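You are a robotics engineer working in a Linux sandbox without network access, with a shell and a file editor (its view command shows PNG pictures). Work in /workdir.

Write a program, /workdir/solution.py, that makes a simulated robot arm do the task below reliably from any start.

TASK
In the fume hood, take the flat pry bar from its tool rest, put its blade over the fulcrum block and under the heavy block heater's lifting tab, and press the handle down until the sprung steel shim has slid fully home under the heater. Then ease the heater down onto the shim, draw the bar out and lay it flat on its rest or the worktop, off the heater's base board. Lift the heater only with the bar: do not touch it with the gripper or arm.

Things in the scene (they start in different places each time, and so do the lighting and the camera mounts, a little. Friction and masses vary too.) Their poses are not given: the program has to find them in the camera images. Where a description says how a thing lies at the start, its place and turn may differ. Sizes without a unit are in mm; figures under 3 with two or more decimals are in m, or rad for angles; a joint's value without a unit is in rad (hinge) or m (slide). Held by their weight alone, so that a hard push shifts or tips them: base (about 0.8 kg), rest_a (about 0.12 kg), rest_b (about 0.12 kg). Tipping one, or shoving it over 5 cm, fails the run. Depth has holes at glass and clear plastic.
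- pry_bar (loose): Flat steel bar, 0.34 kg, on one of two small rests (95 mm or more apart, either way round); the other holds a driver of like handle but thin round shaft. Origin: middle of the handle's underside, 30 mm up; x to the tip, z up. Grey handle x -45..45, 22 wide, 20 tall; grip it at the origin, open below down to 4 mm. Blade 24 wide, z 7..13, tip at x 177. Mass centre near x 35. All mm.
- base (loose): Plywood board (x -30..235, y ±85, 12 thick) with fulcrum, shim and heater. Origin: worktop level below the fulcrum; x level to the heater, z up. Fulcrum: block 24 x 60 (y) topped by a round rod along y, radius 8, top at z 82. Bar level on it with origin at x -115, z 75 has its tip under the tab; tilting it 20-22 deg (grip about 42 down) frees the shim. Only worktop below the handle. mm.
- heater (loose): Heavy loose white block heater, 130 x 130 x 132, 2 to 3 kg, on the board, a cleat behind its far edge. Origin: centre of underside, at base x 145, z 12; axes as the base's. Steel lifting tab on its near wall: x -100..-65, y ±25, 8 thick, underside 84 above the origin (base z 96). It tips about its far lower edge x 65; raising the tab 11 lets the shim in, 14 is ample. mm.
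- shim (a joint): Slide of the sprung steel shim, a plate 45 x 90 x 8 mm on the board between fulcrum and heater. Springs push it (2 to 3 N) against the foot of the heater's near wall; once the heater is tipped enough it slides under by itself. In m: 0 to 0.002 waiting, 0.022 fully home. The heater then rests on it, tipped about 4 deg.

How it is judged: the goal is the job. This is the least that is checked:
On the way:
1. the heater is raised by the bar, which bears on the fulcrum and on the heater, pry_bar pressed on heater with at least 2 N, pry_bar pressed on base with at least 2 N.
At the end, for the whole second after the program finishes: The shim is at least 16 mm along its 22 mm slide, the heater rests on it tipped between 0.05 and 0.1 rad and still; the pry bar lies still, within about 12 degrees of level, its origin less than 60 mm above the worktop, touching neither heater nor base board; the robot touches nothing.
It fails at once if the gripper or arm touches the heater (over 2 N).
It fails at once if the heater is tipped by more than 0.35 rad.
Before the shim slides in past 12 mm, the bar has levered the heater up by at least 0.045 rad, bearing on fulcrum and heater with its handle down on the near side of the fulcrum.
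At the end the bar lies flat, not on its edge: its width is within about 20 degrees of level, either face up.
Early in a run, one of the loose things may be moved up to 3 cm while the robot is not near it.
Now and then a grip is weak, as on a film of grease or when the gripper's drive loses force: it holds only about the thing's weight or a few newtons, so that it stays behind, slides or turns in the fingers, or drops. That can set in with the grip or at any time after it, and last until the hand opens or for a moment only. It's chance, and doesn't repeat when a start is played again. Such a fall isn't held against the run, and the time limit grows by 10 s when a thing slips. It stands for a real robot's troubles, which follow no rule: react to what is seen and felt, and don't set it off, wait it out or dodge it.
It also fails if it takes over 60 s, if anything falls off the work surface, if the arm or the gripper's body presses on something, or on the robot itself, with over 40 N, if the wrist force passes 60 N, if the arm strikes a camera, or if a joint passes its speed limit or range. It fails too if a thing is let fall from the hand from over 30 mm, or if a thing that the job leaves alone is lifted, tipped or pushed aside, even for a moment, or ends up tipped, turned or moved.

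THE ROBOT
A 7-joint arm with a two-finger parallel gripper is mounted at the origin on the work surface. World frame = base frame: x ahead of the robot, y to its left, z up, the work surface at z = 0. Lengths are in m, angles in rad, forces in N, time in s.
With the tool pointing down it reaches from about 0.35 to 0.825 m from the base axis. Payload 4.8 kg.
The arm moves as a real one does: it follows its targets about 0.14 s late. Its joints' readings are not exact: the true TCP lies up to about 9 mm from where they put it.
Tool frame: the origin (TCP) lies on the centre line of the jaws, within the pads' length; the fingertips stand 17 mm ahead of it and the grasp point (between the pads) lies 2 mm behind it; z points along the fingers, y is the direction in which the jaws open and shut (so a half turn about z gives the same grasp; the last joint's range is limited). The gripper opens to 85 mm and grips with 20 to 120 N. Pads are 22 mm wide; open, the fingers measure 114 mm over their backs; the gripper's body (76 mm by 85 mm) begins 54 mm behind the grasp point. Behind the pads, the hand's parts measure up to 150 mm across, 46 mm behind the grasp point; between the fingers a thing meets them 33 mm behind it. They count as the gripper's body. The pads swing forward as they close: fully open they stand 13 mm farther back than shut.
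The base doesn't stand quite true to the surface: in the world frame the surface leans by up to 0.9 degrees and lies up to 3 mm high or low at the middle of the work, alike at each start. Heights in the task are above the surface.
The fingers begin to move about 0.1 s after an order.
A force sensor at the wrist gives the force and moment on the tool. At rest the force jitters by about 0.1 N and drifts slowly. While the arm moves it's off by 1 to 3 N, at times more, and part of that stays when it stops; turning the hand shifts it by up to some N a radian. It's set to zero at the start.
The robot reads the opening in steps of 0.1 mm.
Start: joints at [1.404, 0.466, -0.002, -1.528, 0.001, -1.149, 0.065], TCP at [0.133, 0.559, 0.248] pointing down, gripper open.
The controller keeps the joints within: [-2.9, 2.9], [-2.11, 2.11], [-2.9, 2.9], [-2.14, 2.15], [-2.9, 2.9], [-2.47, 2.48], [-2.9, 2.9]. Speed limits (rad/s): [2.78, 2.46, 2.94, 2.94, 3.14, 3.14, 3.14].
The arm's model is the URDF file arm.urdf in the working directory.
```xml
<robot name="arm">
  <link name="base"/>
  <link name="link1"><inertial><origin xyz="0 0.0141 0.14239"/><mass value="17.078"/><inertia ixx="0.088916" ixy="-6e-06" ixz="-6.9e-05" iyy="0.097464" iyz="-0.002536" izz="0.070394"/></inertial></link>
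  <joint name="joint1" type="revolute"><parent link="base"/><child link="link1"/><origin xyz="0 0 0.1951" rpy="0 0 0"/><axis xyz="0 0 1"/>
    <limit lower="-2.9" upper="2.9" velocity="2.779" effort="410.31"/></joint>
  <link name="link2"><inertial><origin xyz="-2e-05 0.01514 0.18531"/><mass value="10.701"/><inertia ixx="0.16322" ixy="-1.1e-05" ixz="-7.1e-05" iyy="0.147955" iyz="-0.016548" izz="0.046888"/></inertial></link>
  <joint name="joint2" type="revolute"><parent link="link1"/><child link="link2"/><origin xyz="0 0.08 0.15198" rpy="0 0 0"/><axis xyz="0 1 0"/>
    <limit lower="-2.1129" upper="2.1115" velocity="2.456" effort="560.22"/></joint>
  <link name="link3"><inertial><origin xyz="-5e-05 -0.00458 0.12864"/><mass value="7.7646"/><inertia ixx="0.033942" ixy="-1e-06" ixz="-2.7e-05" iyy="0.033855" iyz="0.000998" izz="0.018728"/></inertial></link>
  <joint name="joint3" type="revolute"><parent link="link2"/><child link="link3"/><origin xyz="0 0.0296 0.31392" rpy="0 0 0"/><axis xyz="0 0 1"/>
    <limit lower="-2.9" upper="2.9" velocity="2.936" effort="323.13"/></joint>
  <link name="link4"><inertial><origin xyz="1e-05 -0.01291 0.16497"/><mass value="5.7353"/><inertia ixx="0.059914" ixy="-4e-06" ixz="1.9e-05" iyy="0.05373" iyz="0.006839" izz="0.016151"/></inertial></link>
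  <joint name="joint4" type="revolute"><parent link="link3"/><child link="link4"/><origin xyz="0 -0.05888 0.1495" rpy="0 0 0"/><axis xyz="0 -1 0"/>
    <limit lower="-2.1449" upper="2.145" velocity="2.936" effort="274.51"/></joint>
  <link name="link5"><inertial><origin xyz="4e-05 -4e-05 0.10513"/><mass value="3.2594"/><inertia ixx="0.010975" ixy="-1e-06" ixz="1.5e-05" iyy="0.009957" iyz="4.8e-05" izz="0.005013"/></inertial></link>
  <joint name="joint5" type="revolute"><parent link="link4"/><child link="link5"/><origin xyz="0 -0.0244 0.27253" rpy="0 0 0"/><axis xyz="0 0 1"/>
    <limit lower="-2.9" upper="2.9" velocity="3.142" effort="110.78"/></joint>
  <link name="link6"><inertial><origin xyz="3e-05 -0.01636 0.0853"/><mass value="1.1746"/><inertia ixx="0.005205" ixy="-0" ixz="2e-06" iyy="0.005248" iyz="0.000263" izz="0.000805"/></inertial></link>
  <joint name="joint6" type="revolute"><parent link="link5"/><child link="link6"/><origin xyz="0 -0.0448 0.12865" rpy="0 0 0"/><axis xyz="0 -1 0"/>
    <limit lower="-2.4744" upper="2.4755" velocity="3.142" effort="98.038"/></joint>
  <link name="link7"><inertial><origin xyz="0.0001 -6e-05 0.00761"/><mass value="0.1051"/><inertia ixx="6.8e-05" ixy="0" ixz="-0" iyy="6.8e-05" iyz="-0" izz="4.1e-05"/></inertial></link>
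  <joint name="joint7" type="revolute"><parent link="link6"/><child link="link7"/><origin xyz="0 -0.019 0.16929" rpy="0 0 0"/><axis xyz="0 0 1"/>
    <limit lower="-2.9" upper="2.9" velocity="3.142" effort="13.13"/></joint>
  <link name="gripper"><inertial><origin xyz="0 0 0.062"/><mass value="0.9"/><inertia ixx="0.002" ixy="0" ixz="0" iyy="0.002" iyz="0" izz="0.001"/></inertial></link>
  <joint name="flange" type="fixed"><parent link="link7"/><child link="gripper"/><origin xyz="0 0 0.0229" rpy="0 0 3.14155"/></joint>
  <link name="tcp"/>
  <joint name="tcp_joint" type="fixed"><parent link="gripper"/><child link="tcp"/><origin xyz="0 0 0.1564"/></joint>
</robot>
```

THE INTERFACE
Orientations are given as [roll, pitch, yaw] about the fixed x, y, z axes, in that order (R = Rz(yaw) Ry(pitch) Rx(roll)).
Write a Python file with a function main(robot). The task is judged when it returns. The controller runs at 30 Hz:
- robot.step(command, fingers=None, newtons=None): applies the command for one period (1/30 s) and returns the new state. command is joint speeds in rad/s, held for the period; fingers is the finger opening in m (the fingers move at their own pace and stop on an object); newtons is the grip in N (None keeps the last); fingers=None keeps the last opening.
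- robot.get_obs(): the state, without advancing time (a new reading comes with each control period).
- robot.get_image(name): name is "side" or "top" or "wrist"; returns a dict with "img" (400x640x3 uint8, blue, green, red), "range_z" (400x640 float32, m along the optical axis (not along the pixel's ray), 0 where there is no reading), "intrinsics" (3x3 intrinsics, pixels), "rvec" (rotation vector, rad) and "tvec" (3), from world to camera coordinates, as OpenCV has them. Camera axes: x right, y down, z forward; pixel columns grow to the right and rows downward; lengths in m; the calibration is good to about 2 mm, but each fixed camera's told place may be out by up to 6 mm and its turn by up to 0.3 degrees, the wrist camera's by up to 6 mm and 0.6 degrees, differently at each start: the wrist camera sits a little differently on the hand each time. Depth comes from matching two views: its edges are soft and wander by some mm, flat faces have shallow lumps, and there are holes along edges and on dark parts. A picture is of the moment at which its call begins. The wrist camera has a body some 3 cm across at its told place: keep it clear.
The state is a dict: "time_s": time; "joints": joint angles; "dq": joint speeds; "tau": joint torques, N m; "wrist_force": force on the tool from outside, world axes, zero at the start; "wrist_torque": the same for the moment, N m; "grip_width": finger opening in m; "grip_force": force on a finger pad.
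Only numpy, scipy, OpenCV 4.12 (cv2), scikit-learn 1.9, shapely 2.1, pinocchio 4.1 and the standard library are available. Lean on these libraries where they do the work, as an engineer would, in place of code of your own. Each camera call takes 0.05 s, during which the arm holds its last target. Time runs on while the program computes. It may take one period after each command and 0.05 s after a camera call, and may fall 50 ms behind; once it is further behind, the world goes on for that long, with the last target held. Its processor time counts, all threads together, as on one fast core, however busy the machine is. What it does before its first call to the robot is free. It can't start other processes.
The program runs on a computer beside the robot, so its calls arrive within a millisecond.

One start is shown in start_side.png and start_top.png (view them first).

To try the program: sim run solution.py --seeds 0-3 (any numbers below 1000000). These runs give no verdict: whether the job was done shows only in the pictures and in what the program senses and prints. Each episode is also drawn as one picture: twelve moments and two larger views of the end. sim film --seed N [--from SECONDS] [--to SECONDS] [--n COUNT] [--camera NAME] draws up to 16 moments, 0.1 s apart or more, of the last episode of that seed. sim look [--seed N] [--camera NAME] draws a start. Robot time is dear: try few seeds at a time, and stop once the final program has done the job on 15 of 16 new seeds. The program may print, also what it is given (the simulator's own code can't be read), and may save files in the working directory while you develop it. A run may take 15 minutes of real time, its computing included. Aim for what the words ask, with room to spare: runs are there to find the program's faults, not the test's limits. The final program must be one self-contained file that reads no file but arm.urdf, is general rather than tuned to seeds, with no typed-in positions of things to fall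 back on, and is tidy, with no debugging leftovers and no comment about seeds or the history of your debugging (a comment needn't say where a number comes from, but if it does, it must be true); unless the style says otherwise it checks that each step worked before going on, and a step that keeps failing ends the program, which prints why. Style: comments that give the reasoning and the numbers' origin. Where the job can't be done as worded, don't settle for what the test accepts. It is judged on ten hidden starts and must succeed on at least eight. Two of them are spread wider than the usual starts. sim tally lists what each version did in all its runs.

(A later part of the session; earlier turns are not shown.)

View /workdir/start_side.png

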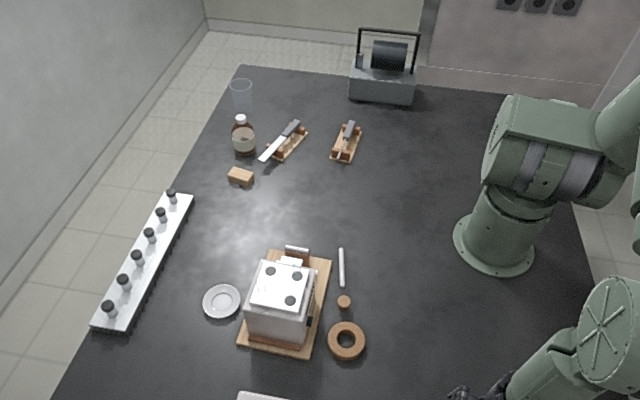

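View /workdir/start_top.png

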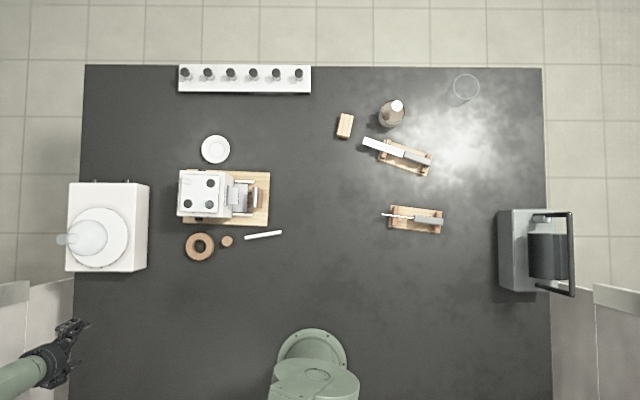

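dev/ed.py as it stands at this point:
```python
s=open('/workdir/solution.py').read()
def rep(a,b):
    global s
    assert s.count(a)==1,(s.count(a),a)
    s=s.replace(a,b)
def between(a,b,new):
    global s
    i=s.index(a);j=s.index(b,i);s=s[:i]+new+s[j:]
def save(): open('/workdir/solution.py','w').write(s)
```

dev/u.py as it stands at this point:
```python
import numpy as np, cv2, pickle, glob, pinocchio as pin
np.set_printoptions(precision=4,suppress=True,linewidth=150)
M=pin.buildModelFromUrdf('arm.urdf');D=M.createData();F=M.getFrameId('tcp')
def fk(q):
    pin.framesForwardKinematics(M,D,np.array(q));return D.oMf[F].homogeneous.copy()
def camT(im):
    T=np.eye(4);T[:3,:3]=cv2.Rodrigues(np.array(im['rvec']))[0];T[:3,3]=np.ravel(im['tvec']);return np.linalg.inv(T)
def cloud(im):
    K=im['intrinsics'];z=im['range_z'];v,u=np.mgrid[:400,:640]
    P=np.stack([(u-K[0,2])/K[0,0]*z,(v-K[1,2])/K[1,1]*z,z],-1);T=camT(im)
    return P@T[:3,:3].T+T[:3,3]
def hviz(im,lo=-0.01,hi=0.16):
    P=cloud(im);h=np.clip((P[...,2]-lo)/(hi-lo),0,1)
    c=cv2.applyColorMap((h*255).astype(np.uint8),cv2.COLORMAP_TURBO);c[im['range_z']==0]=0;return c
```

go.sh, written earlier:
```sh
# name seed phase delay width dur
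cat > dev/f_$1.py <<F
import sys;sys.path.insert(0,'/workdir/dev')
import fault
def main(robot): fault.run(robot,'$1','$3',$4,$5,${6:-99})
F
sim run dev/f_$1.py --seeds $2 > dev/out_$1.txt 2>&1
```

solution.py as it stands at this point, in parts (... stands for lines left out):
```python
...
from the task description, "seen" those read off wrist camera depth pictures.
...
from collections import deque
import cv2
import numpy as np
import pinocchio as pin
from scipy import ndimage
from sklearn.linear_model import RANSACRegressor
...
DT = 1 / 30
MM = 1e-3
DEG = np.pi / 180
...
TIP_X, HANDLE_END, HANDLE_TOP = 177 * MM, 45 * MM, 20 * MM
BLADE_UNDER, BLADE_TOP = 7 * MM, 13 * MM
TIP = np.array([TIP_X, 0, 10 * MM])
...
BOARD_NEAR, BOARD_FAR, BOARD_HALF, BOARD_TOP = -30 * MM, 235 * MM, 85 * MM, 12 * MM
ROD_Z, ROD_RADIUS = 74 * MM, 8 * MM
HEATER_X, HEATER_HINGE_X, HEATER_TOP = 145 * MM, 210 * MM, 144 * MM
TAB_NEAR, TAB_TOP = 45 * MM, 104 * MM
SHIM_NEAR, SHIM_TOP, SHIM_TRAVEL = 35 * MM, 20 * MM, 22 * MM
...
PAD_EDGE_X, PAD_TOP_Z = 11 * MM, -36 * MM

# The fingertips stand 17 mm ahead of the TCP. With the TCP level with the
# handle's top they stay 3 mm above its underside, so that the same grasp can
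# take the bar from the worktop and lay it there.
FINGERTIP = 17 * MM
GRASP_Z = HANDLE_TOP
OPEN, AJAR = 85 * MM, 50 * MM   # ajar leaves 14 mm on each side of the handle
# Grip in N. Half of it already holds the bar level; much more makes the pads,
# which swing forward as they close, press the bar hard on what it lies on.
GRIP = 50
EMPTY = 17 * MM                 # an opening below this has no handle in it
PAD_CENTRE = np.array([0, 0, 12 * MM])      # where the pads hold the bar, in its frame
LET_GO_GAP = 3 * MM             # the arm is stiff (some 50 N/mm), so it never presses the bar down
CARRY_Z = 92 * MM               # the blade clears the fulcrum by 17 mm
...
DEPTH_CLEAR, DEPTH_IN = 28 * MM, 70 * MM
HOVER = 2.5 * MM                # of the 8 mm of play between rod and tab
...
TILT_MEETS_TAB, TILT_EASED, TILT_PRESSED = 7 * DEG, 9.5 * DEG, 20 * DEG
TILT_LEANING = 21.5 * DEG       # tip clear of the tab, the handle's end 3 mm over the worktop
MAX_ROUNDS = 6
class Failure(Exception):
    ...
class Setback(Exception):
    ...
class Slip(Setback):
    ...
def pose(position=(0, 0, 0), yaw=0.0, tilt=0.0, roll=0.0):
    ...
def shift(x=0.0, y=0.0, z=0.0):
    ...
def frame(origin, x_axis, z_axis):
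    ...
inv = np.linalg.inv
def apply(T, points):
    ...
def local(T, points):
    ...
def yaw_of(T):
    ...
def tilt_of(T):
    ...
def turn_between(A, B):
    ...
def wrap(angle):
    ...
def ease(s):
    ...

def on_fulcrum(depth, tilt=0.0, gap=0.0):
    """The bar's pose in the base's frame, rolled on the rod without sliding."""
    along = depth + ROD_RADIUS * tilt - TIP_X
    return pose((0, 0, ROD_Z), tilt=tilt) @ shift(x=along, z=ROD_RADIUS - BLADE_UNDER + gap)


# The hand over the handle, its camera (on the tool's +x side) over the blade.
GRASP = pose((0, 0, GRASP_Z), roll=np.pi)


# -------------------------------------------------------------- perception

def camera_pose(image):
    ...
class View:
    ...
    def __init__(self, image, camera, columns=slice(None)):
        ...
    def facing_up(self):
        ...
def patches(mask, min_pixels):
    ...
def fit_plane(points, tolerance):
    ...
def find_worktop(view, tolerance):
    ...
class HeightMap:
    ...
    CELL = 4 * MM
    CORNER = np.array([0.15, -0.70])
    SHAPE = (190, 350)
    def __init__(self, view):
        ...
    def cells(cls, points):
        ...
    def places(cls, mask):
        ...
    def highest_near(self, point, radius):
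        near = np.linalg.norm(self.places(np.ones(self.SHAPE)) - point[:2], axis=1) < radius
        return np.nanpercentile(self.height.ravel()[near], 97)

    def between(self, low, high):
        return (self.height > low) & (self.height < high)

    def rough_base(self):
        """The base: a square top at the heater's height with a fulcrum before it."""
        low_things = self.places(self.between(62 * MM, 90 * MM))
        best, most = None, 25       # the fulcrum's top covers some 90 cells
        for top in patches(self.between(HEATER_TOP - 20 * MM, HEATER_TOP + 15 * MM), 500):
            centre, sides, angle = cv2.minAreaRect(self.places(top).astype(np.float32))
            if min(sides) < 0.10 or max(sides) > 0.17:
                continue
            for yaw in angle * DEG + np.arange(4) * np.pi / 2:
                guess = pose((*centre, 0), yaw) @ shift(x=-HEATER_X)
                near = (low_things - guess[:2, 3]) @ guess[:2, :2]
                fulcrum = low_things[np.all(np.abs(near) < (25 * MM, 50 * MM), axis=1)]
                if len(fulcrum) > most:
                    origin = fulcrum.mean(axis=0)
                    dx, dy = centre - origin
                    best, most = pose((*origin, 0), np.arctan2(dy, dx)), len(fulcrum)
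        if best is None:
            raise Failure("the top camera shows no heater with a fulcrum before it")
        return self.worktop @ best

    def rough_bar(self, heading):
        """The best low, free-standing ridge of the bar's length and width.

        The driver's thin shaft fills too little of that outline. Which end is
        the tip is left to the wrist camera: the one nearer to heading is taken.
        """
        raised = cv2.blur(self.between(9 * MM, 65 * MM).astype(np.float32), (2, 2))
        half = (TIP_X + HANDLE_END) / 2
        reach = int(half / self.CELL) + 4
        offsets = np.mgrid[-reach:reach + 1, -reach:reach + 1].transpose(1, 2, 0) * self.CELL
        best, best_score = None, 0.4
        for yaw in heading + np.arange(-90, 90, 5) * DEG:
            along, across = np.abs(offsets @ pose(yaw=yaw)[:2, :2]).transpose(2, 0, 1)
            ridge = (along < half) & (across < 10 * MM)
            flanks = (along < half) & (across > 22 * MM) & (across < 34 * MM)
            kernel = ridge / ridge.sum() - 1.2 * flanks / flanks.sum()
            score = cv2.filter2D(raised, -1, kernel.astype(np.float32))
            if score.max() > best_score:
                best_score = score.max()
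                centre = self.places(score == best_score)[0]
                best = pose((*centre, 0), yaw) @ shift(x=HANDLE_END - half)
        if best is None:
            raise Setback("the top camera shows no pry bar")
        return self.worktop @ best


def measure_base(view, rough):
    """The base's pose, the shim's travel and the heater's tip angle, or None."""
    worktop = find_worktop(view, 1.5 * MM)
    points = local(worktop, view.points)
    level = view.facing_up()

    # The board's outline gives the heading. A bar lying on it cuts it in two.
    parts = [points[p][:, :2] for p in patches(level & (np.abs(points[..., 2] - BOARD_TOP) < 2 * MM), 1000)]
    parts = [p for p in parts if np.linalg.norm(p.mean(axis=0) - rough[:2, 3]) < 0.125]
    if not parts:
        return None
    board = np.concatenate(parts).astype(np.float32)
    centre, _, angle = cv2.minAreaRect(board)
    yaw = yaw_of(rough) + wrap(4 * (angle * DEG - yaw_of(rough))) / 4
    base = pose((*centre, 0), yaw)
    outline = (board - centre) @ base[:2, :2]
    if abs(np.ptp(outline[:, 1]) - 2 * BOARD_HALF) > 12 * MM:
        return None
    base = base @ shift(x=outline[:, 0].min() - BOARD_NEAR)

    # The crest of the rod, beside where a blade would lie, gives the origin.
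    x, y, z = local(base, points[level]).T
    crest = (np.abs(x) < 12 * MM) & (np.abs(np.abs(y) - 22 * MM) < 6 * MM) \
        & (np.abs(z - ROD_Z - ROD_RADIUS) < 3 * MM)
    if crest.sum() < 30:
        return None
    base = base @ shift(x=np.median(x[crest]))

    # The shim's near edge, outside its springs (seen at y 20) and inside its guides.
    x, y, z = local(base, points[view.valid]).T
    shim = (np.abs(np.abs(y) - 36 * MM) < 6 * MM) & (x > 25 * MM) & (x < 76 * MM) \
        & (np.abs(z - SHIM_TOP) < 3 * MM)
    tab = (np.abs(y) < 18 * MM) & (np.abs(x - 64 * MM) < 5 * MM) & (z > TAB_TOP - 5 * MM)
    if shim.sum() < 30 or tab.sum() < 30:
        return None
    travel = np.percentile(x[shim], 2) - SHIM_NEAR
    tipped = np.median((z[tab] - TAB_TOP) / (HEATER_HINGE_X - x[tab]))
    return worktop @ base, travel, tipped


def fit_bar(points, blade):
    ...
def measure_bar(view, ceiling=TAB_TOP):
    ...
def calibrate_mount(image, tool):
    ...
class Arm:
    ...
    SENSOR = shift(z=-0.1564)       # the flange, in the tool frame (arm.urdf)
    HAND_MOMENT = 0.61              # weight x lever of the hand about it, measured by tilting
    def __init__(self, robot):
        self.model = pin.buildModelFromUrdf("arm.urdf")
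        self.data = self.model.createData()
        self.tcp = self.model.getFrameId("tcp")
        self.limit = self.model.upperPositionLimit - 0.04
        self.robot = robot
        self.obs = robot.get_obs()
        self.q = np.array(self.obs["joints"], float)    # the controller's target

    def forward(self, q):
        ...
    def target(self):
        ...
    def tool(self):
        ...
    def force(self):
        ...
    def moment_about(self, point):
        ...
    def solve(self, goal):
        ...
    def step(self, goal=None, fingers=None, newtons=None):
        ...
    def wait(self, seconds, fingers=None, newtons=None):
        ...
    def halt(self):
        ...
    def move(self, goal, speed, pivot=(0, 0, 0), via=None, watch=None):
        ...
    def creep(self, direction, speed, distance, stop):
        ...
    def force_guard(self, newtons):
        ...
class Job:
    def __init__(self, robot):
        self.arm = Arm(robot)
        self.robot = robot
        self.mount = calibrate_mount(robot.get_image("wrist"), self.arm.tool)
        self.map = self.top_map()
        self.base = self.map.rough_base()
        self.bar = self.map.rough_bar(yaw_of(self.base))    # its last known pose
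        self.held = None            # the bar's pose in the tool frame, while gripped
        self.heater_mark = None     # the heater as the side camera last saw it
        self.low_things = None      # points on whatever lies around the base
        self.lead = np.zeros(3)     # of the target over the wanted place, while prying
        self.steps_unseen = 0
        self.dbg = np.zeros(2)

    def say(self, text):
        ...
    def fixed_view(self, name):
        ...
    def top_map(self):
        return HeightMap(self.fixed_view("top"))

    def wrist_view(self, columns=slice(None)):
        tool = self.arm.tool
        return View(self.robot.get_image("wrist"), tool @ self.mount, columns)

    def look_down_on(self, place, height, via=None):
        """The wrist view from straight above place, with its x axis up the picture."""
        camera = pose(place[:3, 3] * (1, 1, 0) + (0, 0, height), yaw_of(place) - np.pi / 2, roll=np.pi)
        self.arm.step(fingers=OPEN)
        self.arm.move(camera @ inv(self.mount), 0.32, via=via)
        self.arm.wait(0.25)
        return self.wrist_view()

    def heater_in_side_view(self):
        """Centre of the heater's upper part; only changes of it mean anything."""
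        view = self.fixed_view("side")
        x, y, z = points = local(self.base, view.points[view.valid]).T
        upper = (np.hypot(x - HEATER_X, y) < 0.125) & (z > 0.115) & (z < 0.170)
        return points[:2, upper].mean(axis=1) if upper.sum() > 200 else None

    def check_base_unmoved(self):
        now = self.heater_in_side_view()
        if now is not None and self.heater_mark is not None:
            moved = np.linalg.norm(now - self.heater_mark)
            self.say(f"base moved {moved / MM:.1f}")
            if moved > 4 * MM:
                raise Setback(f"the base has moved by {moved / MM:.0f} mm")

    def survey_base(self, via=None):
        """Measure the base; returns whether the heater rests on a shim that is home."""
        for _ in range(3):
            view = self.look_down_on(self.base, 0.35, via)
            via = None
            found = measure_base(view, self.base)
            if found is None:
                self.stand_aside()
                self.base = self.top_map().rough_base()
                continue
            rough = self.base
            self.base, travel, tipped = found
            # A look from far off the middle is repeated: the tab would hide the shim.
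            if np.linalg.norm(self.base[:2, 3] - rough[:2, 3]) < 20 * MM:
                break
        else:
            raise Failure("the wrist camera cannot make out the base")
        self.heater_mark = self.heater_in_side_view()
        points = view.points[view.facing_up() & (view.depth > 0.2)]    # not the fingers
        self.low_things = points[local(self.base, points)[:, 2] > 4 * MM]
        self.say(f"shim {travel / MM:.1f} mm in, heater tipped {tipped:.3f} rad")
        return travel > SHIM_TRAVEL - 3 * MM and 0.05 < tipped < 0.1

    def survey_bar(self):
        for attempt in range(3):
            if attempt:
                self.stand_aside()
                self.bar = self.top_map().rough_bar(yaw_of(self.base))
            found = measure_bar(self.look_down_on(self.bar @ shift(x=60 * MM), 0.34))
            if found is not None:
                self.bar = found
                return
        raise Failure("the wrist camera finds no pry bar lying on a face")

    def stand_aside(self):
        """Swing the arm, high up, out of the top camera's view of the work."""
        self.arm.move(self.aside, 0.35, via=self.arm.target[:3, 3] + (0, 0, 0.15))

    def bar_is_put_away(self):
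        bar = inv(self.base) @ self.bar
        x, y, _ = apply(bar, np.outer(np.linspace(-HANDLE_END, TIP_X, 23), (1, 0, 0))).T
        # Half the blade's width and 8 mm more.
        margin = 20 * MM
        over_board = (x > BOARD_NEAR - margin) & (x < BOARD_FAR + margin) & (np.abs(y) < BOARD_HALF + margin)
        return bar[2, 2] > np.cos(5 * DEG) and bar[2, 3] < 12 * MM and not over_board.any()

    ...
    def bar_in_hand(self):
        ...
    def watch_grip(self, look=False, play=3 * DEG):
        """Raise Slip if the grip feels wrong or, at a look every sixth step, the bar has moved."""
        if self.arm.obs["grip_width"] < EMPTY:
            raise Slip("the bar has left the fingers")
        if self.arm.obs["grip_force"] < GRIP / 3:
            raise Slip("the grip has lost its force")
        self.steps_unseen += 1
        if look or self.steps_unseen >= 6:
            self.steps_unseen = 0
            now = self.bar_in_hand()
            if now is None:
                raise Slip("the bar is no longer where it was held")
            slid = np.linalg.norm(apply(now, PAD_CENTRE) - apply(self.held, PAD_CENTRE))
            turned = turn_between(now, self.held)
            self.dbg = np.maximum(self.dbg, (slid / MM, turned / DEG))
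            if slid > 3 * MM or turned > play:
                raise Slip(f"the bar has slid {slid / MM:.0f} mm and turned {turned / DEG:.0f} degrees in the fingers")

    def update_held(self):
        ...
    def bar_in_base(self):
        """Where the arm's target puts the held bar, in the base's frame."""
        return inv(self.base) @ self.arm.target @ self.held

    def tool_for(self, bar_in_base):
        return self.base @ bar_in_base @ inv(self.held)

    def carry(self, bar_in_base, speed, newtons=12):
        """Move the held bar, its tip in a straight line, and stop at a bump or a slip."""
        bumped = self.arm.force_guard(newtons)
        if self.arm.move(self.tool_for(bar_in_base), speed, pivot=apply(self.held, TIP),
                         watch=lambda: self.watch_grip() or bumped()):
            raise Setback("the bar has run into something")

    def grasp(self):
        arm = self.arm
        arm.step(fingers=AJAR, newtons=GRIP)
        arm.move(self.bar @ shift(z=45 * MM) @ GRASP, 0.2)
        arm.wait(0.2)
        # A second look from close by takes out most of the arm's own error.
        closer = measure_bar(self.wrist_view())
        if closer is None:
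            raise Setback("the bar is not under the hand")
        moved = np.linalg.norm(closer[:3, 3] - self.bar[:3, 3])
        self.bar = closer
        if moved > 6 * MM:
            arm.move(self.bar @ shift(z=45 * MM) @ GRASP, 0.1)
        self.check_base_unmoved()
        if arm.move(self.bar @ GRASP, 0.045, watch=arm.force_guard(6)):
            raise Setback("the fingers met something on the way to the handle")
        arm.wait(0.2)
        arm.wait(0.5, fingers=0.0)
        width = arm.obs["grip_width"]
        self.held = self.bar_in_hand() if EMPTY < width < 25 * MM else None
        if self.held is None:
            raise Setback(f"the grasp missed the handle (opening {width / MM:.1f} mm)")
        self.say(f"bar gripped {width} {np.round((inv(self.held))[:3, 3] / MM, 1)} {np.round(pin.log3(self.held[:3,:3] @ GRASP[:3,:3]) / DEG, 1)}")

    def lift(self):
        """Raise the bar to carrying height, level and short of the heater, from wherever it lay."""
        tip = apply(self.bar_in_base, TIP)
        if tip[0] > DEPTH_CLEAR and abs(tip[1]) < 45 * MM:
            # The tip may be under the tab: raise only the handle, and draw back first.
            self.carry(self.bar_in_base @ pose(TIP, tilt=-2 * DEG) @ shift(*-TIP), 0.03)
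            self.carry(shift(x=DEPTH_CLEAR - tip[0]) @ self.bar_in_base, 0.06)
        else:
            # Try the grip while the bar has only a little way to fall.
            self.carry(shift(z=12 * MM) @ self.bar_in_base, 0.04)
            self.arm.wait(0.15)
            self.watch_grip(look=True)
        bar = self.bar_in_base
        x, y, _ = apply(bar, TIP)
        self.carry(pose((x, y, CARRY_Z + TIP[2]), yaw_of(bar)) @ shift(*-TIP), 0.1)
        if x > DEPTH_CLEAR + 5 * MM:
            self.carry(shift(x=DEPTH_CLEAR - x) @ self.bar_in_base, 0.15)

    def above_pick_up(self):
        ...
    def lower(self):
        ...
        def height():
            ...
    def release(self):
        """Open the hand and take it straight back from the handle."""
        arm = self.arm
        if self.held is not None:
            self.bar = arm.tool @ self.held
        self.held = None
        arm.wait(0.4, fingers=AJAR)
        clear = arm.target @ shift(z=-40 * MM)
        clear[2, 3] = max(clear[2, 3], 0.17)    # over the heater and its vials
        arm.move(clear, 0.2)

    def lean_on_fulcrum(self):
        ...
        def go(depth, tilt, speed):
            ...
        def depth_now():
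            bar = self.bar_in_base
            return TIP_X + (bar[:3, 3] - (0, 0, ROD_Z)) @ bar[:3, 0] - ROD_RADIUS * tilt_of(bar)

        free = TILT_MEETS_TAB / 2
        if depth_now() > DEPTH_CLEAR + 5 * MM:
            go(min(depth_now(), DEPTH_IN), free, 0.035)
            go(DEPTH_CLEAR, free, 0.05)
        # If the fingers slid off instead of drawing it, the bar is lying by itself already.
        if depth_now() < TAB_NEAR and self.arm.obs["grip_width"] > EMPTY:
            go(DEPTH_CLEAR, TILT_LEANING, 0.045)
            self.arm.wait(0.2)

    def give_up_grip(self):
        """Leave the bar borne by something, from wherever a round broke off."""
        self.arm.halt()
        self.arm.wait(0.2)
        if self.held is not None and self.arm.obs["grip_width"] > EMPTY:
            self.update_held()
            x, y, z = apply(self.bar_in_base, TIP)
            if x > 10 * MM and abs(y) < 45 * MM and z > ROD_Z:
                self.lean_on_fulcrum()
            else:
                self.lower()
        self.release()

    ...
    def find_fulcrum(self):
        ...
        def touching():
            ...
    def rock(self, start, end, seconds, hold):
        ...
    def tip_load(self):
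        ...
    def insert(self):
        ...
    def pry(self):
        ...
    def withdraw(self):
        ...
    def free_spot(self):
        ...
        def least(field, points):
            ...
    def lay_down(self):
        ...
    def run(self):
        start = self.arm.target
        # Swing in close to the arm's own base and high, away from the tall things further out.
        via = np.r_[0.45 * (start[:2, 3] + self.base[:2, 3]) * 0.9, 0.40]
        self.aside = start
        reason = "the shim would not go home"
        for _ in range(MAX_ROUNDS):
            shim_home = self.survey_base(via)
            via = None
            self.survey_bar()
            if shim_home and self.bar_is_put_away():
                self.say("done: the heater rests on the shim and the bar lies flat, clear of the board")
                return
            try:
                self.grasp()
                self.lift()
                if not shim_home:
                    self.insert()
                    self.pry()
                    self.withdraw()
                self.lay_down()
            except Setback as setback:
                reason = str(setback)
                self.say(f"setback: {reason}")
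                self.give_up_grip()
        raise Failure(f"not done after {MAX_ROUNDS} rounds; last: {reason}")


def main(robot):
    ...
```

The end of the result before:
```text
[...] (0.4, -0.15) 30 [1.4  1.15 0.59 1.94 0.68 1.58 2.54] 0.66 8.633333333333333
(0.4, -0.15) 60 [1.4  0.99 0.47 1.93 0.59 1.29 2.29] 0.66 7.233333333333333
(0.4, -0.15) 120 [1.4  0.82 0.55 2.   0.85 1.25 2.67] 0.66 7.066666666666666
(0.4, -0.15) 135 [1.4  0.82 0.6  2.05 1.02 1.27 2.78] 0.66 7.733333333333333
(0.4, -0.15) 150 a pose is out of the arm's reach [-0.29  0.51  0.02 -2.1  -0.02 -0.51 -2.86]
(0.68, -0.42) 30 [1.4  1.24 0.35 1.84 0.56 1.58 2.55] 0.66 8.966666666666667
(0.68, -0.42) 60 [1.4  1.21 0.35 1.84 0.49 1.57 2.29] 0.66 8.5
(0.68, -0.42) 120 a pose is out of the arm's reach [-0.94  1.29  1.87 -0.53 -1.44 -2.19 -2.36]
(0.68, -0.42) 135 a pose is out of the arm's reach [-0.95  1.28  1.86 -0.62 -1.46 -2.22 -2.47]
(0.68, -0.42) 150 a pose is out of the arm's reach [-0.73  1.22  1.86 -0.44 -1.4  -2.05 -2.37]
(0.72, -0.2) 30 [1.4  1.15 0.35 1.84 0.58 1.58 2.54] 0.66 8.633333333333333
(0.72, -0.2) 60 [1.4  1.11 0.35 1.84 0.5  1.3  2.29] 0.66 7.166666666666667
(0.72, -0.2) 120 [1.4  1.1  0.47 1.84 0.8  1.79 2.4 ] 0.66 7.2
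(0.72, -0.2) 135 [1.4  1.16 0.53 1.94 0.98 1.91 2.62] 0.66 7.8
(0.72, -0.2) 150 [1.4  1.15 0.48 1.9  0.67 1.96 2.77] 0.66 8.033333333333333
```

```bash
cd /workdir; python - <<'E'
import sys;sys.path.insert(0,'dev')
from ed import *
rep("OPEN, AJAR = 85 * MM, 50 * MM   # ajar leaves 14 mm on each side of the handle","OPEN, AJAR = 85 * MM, 40 * MM   # ajar leaves 9 mm on each side of the handle")
between('    def look_down_on','    def heater_in_side_view','''    def look_down_on(self, place, height, slant=0.0):
        """The wrist view of place, its x axis up the picture, from above and slant beyond it."""
        camera = pose(place[:3, 3] * (1, 1, 0), yaw_of(place), -slant) @ pose((0, 0, height), -np.pi / 2, roll=np.pi)
        goal = camera @ inv(self.mount)
        self.arm.step(fingers=OPEN)
        self.travel(goal)
        self.arm.wait(0.25)
        return self.wrist_view()

    def travel(self, goal):
        """Move the empty hand. From or to the side it swings high and close in, past the tall things there."""
        a, b = self.arm.target[:3, 3], goal[:3, 3]
        to_or_from_side = min(np.linalg.norm(p - self.aside[:3, 3]) for p in (a, b)) < 0.05
        via = np.r_[0.4 * (a + b)[:2], 0.42] if to_or_from_side else None
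        self.arm.move(goal, 0.32, via=via)

''')
between('    def stand_aside','    def bar_is_put_away','')
import ed
ed.s=ed.s.replace("self.stand_aside()","self.travel(self.aside)")
rep("def survey_base(self, via=None):","def survey_base(self):")
rep('''self.base, 0.35, via)
            via = None
''','''self.base, 0.35)
''')
rep("found = measure_bar(self.look_down_on(self.bar @ shift(x=60 * MM), 0.34))","""# The slant, near that of the camera's mount, leaves the hand almost upright.
            found = measure_bar(self.look_down_on(self.bar @ shift(x=50 * MM), 0.35, 14 * DEG))""")
between('        start = self.arm.target\n        # Swing','        reason = "the shim','')
rep('''self.survey_base(via)
            via = None
''','''self.survey_base()
''')
rep('''        self.robot = robot
        self.mount''','''        self.robot = robot
        self.aside = self.arm.target    # the start pose, out of the top camera's way
        self.mount''')
rep("max(clear[2, 3], 0.17)","max(clear[2, 3], 0.20)")
rep('''        self.arm.halt()
        self.arm.wait(0.2)
        if self.held''','''        self.arm.wait(0.2)
        if self.held''')
between('''            slid = np.linalg.norm(apply(now''','''            if slid > 3''','''            slid, turned = displacement(now, self.held)
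            self.dbg = np.maximum(self.dbg, (slid / MM, turned / DEG))
''')
rep('''# The hand over the handle, its''','''def displacement(A, B):
    """How far two poses of the bar lie apart where the pads hold it, and by what turn."""
    return np.linalg.norm(apply(A, PAD_CENTRE) - apply(B, PAD_CENTRE)), turn_between(A, B)


# The hand over the handle, its''')
between('    def carry(','    def grasp(','''    def slip_has_stopped(self):
        """Whether the bar sits still in a firm grip again, near enough to its proper place."""
        seen = []
        for _ in range(2):
            self.arm.wait(0.15)
            seen.append(self.bar_in_hand())
        obs = self.arm.obs
        if any(s is None for s in seen) or obs["grip_width"] < EMPTY or obs["grip_force"] < 0.7 * GRIP:
            return False
        crept, crept_round = displacement(*seen)
        slid, turned = displacement(seen[1], inv(GRASP))
        self.held = seen[1]
        return crept < 0.6 * MM and crept_round < 0.6 * DEG and slid < 6 * MM and turned < 10 * DEG

    def carry(self, bar_in_base, speed, newtons=12, tries=3):
        """Move the held bar, its tip in a straight line, and stop at a bump or a slip.

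        After a small slip that has stopped, the move goes on with the bar's new place in the hand.
        """
        for tries_left in reversed(range(tries)):
            bumped = self.arm.force_guard(newtons)
            try:
                if self.arm.move(self.tool_for(bar_in_base), speed, pivot=apply(self.held, TIP),
                                 watch=lambda: self.watch_grip() or bumped()):
                    raise Setback("the bar has run into something")
                return
            except Slip as slip:
                if not tries_left or not self.slip_has_stopped():
                    raise
                self.say(f"{slip}, but it holds again")

''')
rep('''            # Try the grip while the bar has only a little way to fall.
            self.carry(shift(z=12 * MM) @ self.bar_in_base, 0.04)''','''            # Try the grip while the bar has only a little way to fall and is easily gripped anew.
            self.carry(shift(z=12 * MM) @ self.bar_in_base, 0.04, tries=1)''')
ed.save()
E
bash dev/go.sh A 10 lift 0 .02195 & bash dev/go.sh B 11 insert 1.5 .02195 & bash dev/go.sh F 12 find_fulcrum 2.0 .02195 & bash dev/go.sh E 13 pry 1.2 .02195 & wait; for n in A B F E; do echo == $n; grep -v "base moved\|lead\|fulcrum err" dev/out_$n.txt; done
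```

```text
== A
seed 10: ran (39.3 s, 0.18 s of it while the program computed)
  peaks (forces smoothed over 0.04 s; joint_speed as a share of its limit): {'wrist_N': 26.53, 'joint_speed': 0.62}
  printed:
      3.1 s  shim 1.3 mm in, heater tipped -0.001 rad [0. 0.]
      7.4 s  bar gripped 0.020812 [ 0.7 -0.2 19.6] [ 0.1 -0.  -0.1] [0. 0.]
      7.4 ** FAULT
      7.9 s  setback: the bar has slid 2 mm and turned 6 degrees in the fingers [1.9 6.4]
     12.2 s  shim 0.5 mm in, heater tipped -0.001 rad [0. 0.]
     16.5 s  bar gripped 0.020812 [ 0.3 -0.1 20. ] [-0.  -0.  -0.1] [0. 0.]
     27.9 s  load on the tip: 11.4 N pressed, 1.9 N eased back [0.3 2.5]
     34.0 s  laid at [-0.23050482  0.15382225  0.00160747] [0.2 0.3]
     36.6 s  shim 21.2 mm in, heater tipped 0.074 rad [0. 0.]
     38.0 s  done: the heater rests on the shim and the bar lies flat, clear of the board [0. 0.]
seed 10 drawn, picture: /workdir/pics/film_22_10.png
1 run
== B
seed 11: ran (38.98 s, 0.21 s of it while the program computed)
  peaks (forces smoothed over 0.04 s; joint_speed as a share of its limit): {'wrist_N': 13.48, 'joint_speed': 0.66}
  printed:
      2.7 s  shim 0.2 mm in, heater tipped -0.002 rad [0. 0.]
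      7.2 s  bar gripped 0.020812 [ 0.5  0.1 19.4] [-0.2 -0.1 -0. ] [0. 0.]
      9.9 ** FAULT
     10.6 s  setback: the bar has slid 50 mm and turned 13 degrees in the fingers [50.  12.8]
     13.0 s  shim 1.0 mm in, heater tipped -0.002 rad [0. 0.]
     16.9 s  bar gripped 0.020812 [-0.4  0.2 20.7] [ 0.1  0.  -0.3] [0. 0.]
     27.5 s  load on the tip: 7.4 N pressed, 0.3 N eased back [0.3 1.2]
     33.6 s  laid at [-0.2708973  -0.04423931  0.00326004] [0.2 0.2]
     36.2 s  shim 20.7 mm in, heater tipped 0.073 rad [0. 0.]
     37.5 s  done: the heater rests on the shim and the bar lies flat, clear of the board [0. 0.]
seed 11 drawn, picture: /workdir/pics/film_24_11.png
1 run
== F
seed 12: ran (23.29 s, 0.09 s of it while the program computed)
  peaks (forces smoothed over 0.04 s; joint_speed as a share of its limit): {'wrist_N': 0.73, 'joint_speed': 0.41}
  printed:
    giving up: the wrist camera cannot make out the base
seed 12 drawn, picture: /workdir/pics/film_23_12.png
1 run
== E
seed 13: ran (36.56 s, 0.31 s of it while the program computed)
  peaks (forces smoothed over 0.04 s; joint_speed as a share of its limit): {'wrist_N': 16.6, 'joint_speed': 0.57}
  printed:
      2.9 s  shim 0.5 mm in, heater tipped 0.002 rad [0. 0.]
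      7.7 s  bar gripped 0.020812 [ 0.5 -0.1 19.1] [-0.2 -0.1  0. ] [0. 0.]
     15.5 ** FAULT
     16.6 s  setback: the bar has slid 4 mm and turned 1 degrees in the fingers [4. 1.]
     22.4 s  shim 20.6 mm in, heater tipped 0.079 rad [0. 0.]
     25.9 s  bar gripped 0.020812 [ 0.5 -0.2 19.3] [-0.3  0.   0.3] [0. 0.]
     31.4 s  laid at [-0.16113343  0.15951273  0.00572561] [0.3 0.3]
     33.9 s  shim 21.6 mm in, heater tipped 0.078 rad [0. 0.]
     35.1 s  done: the heater rests on the shim and the bar lies flat, clear of the board [0. 0.]
seed 13 drawn, picture: /workdir/pics/film_21_13.png
1 run
```

```bash
cd /workdir; cat > dev/cap3.py <<'E'
import sys,pickle,numpy as np
sys.path.insert(0,'/workdir')
import solution as S
def main(robot):
    j=S.Job(robot);j.look_down_on(j.base,.35)
    pickle.dump((robot.get_image('wrist'),j.arm.tool@j.mount,j.base),open('data/b12.pkl','wb'))
E
sim run dev/cap3.py --seeds 12; python - <<'E'
import sys;sys.path[:0]=['dev','.']
from u import *
import solution as S
im,cam,rough=pickle.load(open('data/b12.pkl','rb'))
v=S.View(im,cam);w=S.find_worktop(v,.0015);P=S.local(w,v.points);lv=v.facing_up()
m=lv&(abs(P[...,2]-.012)<.002);print(w,rough)
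for p in S.patches(m,1000): print(p.sum(),P[p].mean(0),np.linalg.norm(P[p].mean(0)[:2]-rough[:2,3]))
cv2.imwrite('m.png',np.hstack([im['img'],hviz(im),np.dstack([m*255]*3).astype(np.uint8)]))
print(S.measure_base(v,rough))
E
```

View /workdir/m.png

```text
seed 12: ran (5.3 s, 0.1 s of it while the program computed)
  peaks (forces smoothed over 0.04 s; joint_speed as a share of its limit): {'wrist_N': 0.63, 'joint_speed': 0.4}
seed 12 drawn, picture: /workdir/pics/film_25_12.png
1 run
[[ 0.9999 -0.      0.0169  0.    ]
 [ 0.0001  1.     -0.0045  0.    ]
 [-0.0169  0.0045  0.9998  0.0034]
 [ 0.      0.      0.      1.    ]] [[ 0.1883  0.9821  0.0074  0.4855]
 [-0.9821  0.1883 -0.0064  0.5278]
 [-0.0077 -0.006   1.      0.0042]
 [ 0.      0.      0.      1.    ]]
2713 [0.4872 0.4491 0.012 ] 0.07871136148815051
2165 [0.6662 0.4252 0.0118] 0.20778702289999798
None
```

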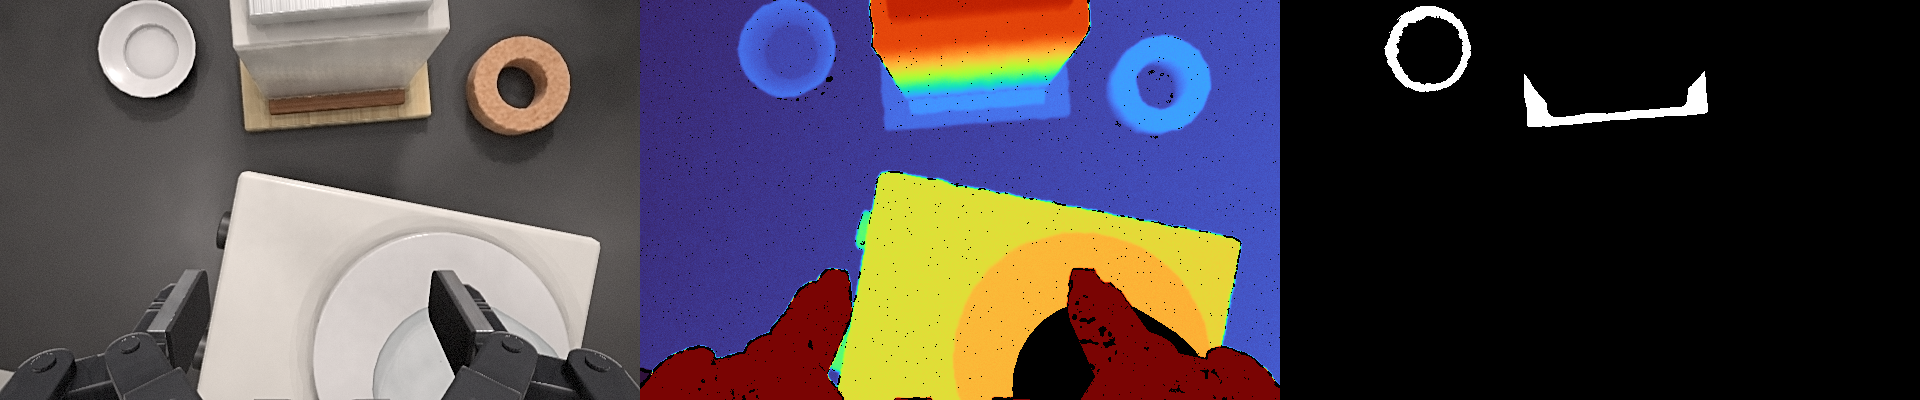

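```bash
cd /workdir; python - <<'E'
import sys;sys.path.insert(0,'dev')
from ed import *
between('    def rough_base(self):','    def rough_bar(','''    def rough_base(self):
        """The base: a square top at the heater's height, and before it a fulcrum with board on both sides."""
        rod_high = self.places(self.between(62 * MM, 90 * MM))
        board_high = self.places(self.between(5 * MM, 22 * MM))
        best, most = None, 25       # the fulcrum's top covers some 90 cells
        for top in patches(self.between(HEATER_TOP - 20 * MM, HEATER_TOP + 15 * MM), 500):
            centre, sides, angle = cv2.minAreaRect(self.places(top).astype(np.float32))
            if min(sides) < 0.10 or max(sides) > 0.17:
                continue
            for yaw in angle * DEG + np.arange(4) * np.pi / 2:
                guess = pose((*centre, 0), yaw) @ shift(x=-HEATER_X)
                near = (rod_high - guess[:2, 3]) @ guess[:2, :2]
                fulcrum = rod_high[np.all(np.abs(near) < (25 * MM, 50 * MM), axis=1)]
                x, y = ((board_high - guess[:2, 3]) @ guess[:2, :2]).T
                beside = [np.sum((np.abs(x) < 25 * MM) & (np.abs(y - side * 60 * MM) < 20 * MM)) for side in (1, -1)]
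                if min(len(fulcrum), *beside) > most:
                    origin = fulcrum.mean(axis=0)
                    dx, dy = centre - origin
                    best, most = pose((*origin, 0), np.arctan2(dy, dx)), min(len(fulcrum), *beside)
        if best is None:
            raise Failure("the top camera shows no heater with a fulcrum before it")
        return self.worktop @ best

''')
rep('''    parts = [p for p in parts if np.linalg.norm(p.mean(axis=0) - rough[:2, 3]) < 0.125]''','''    parts = [p for p in parts if np.linalg.norm(p - rough[:2, 3], axis=1).min() < 60 * MM]''')
rep('''    # The board's outline gives the heading. A bar lying on it cuts it in two.''','''    # The board's outline gives the heading. A bar lying on it cuts it in two; both
    # parts come close to the fulcrum, unlike other things of the same height.''')
save()
E
cat > dev/cap4.py <<'E'
import pickle,os,time
def main(robot):
    pickle.dump((robot.get_image('top'),robot.get_image('wrist'),robot.get_obs()),open(f'data/t{time.time():.3f}_{os.getpid()}.pkl','wb'))
E
sim run dev/cap4.py --seeds 12-35 | tail -1
cat > dev/t7.py <<'E'
import sys;sys.path[:0]=['dev','.']
from u import *
import solution as S
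out=[];ms=[]
for fn in sorted(glob.glob('data/t*')):
    top,w,o=pickle.load(open(fn,'rb'));T=fk(o['joints'])
    ms.append((S.calibrate_mount(w,T)-np.linalg.inv(T)@camT(w))[:3,3]*1000)
    H=S.HeightMap(S.View(top,camT(top)));b=H.rough_base();r=H.rough_bar(S.yaw_of(b));im=top['img'].copy()
    print(b[:2,3],round(S.yaw_of(b)/S.DEG),r[:2,3],round(S.yaw_of(r)/S.DEG),ms[-1].round(1))
    for X,pts in((b,[[0,0,.082],[.145,0,.144]]),(r,[[0,0,.05],[.177,0,.043]])):
        p=cv2.projectPoints(S.apply(X,np.array(pts)),top['rvec'],top['tvec'],top['intrinsics'],None)[0].reshape(-1,2).round().astype(int)
        cv2.arrowedLine(im,tuple(p[0].tolist()),tuple(p[1].tolist()),(0,0,255),1)
    out.append(im[60:300,110:510])
print(np.mean(ms,0),np.std(ms,0))
cv2.imwrite('m.png',np.vstack([np.hstack(out[i:i+4]) for i in range(0,24,4)]))
E
python dev/t7.py
```

View /workdir/m.png

```text
24 run
[0.5524 0.2341] 105 [ 0.5741 -0.282 ] 90 [-3.3  0.7  2.5]
[0.5231 0.1962] 133 [ 0.5249 -0.1899] 93 [ 1.1 -1.2  0.3]
[0.5619 0.1679] 84 [ 0.453  -0.4007] 79 [-0.9 -2.5  1.5]
[0.4873 0.1188] 56 [ 0.4432 -0.2231] 116 [-2.3  5.7  3.2]
[0.5708 0.1145] 90 [ 0.3351 -0.3699] 70 [1.8 1.4 2.1]
[0.5944 0.1414] 73 [ 0.5894 -0.218 ] 118 [ 2.1 -0.5  3.4]
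[0.4624 0.0305] 79 [ 0.3824 -0.4256] 69 [-4.8  1.3  2.3]
[0.5144 0.1597] 107 [ 0.4745 -0.366 ] 62 [ 0.4  3.5 -0.5]
[0.4695 0.0426] 68 [ 0.487  -0.4232] 73 [-3.1  0.3  0.9]
[ 0.4685 -0.0017] 79 [ 0.4617 -0.3248] 79 [ 0.9 -0.5 -2.2]
[0.5581 0.2007] 118 [ 0.5124 -0.3406] 78 [-1.4 -0.1  1.7]
[0.511  0.1581] 85 [ 0.4246 -0.3716] 75 [-0.2 -0.1  4.3]
[ 0.566  -0.0125] 87 [ 0.4934 -0.3427] 72 [1.5 3.9 0.2]
[0.5661 0.0638] 78 [ 0.5439 -0.2965] 78 [-5.8  4.8 -3. ]
[0.5503 0.1402] 110 [ 0.4549 -0.385 ] 80 [3.1 1.4 1.5]
[0.5606 0.1274] 82 [ 0.3754 -0.2766] 102 [-1.1 -3.1 -2.7]
[0.5151 0.123 ] 95 [ 0.5974 -0.366 ] 90 [ 2.2  0.1 -2.5]
[0.5613 0.0101] 95 [ 0.4279 -0.3737] 85 [ 2.2 -0.2  2. ]
[0.5339 0.0503] 82 [ 0.4272 -0.3363] 77 [-3.5  3.1 -3. ]
[0.6232 0.0461] 96 [ 0.4913 -0.2951] 116 [-4.4 -3.7 -0.4]
[0.5991 0.123 ] 108 [ 0.4388 -0.2174] 98 [-6.3  0.2 -2.5]
[0.5146 0.0108] 91 [ 0.5897 -0.3816] 111 [ 2.5  2.9 -0. ]
[0.5133 0.1753] 86 [ 0.5489 -0.2058] 86 [-1.8  1.1  1.7]
[ 0.465  -0.0026] 85 [ 0.6199 -0.2377] 85 [ 2.5 -1.  -4.3]
[-0.7674  0.7255  0.2676] [2.8161 2.3014 2.3347]
```

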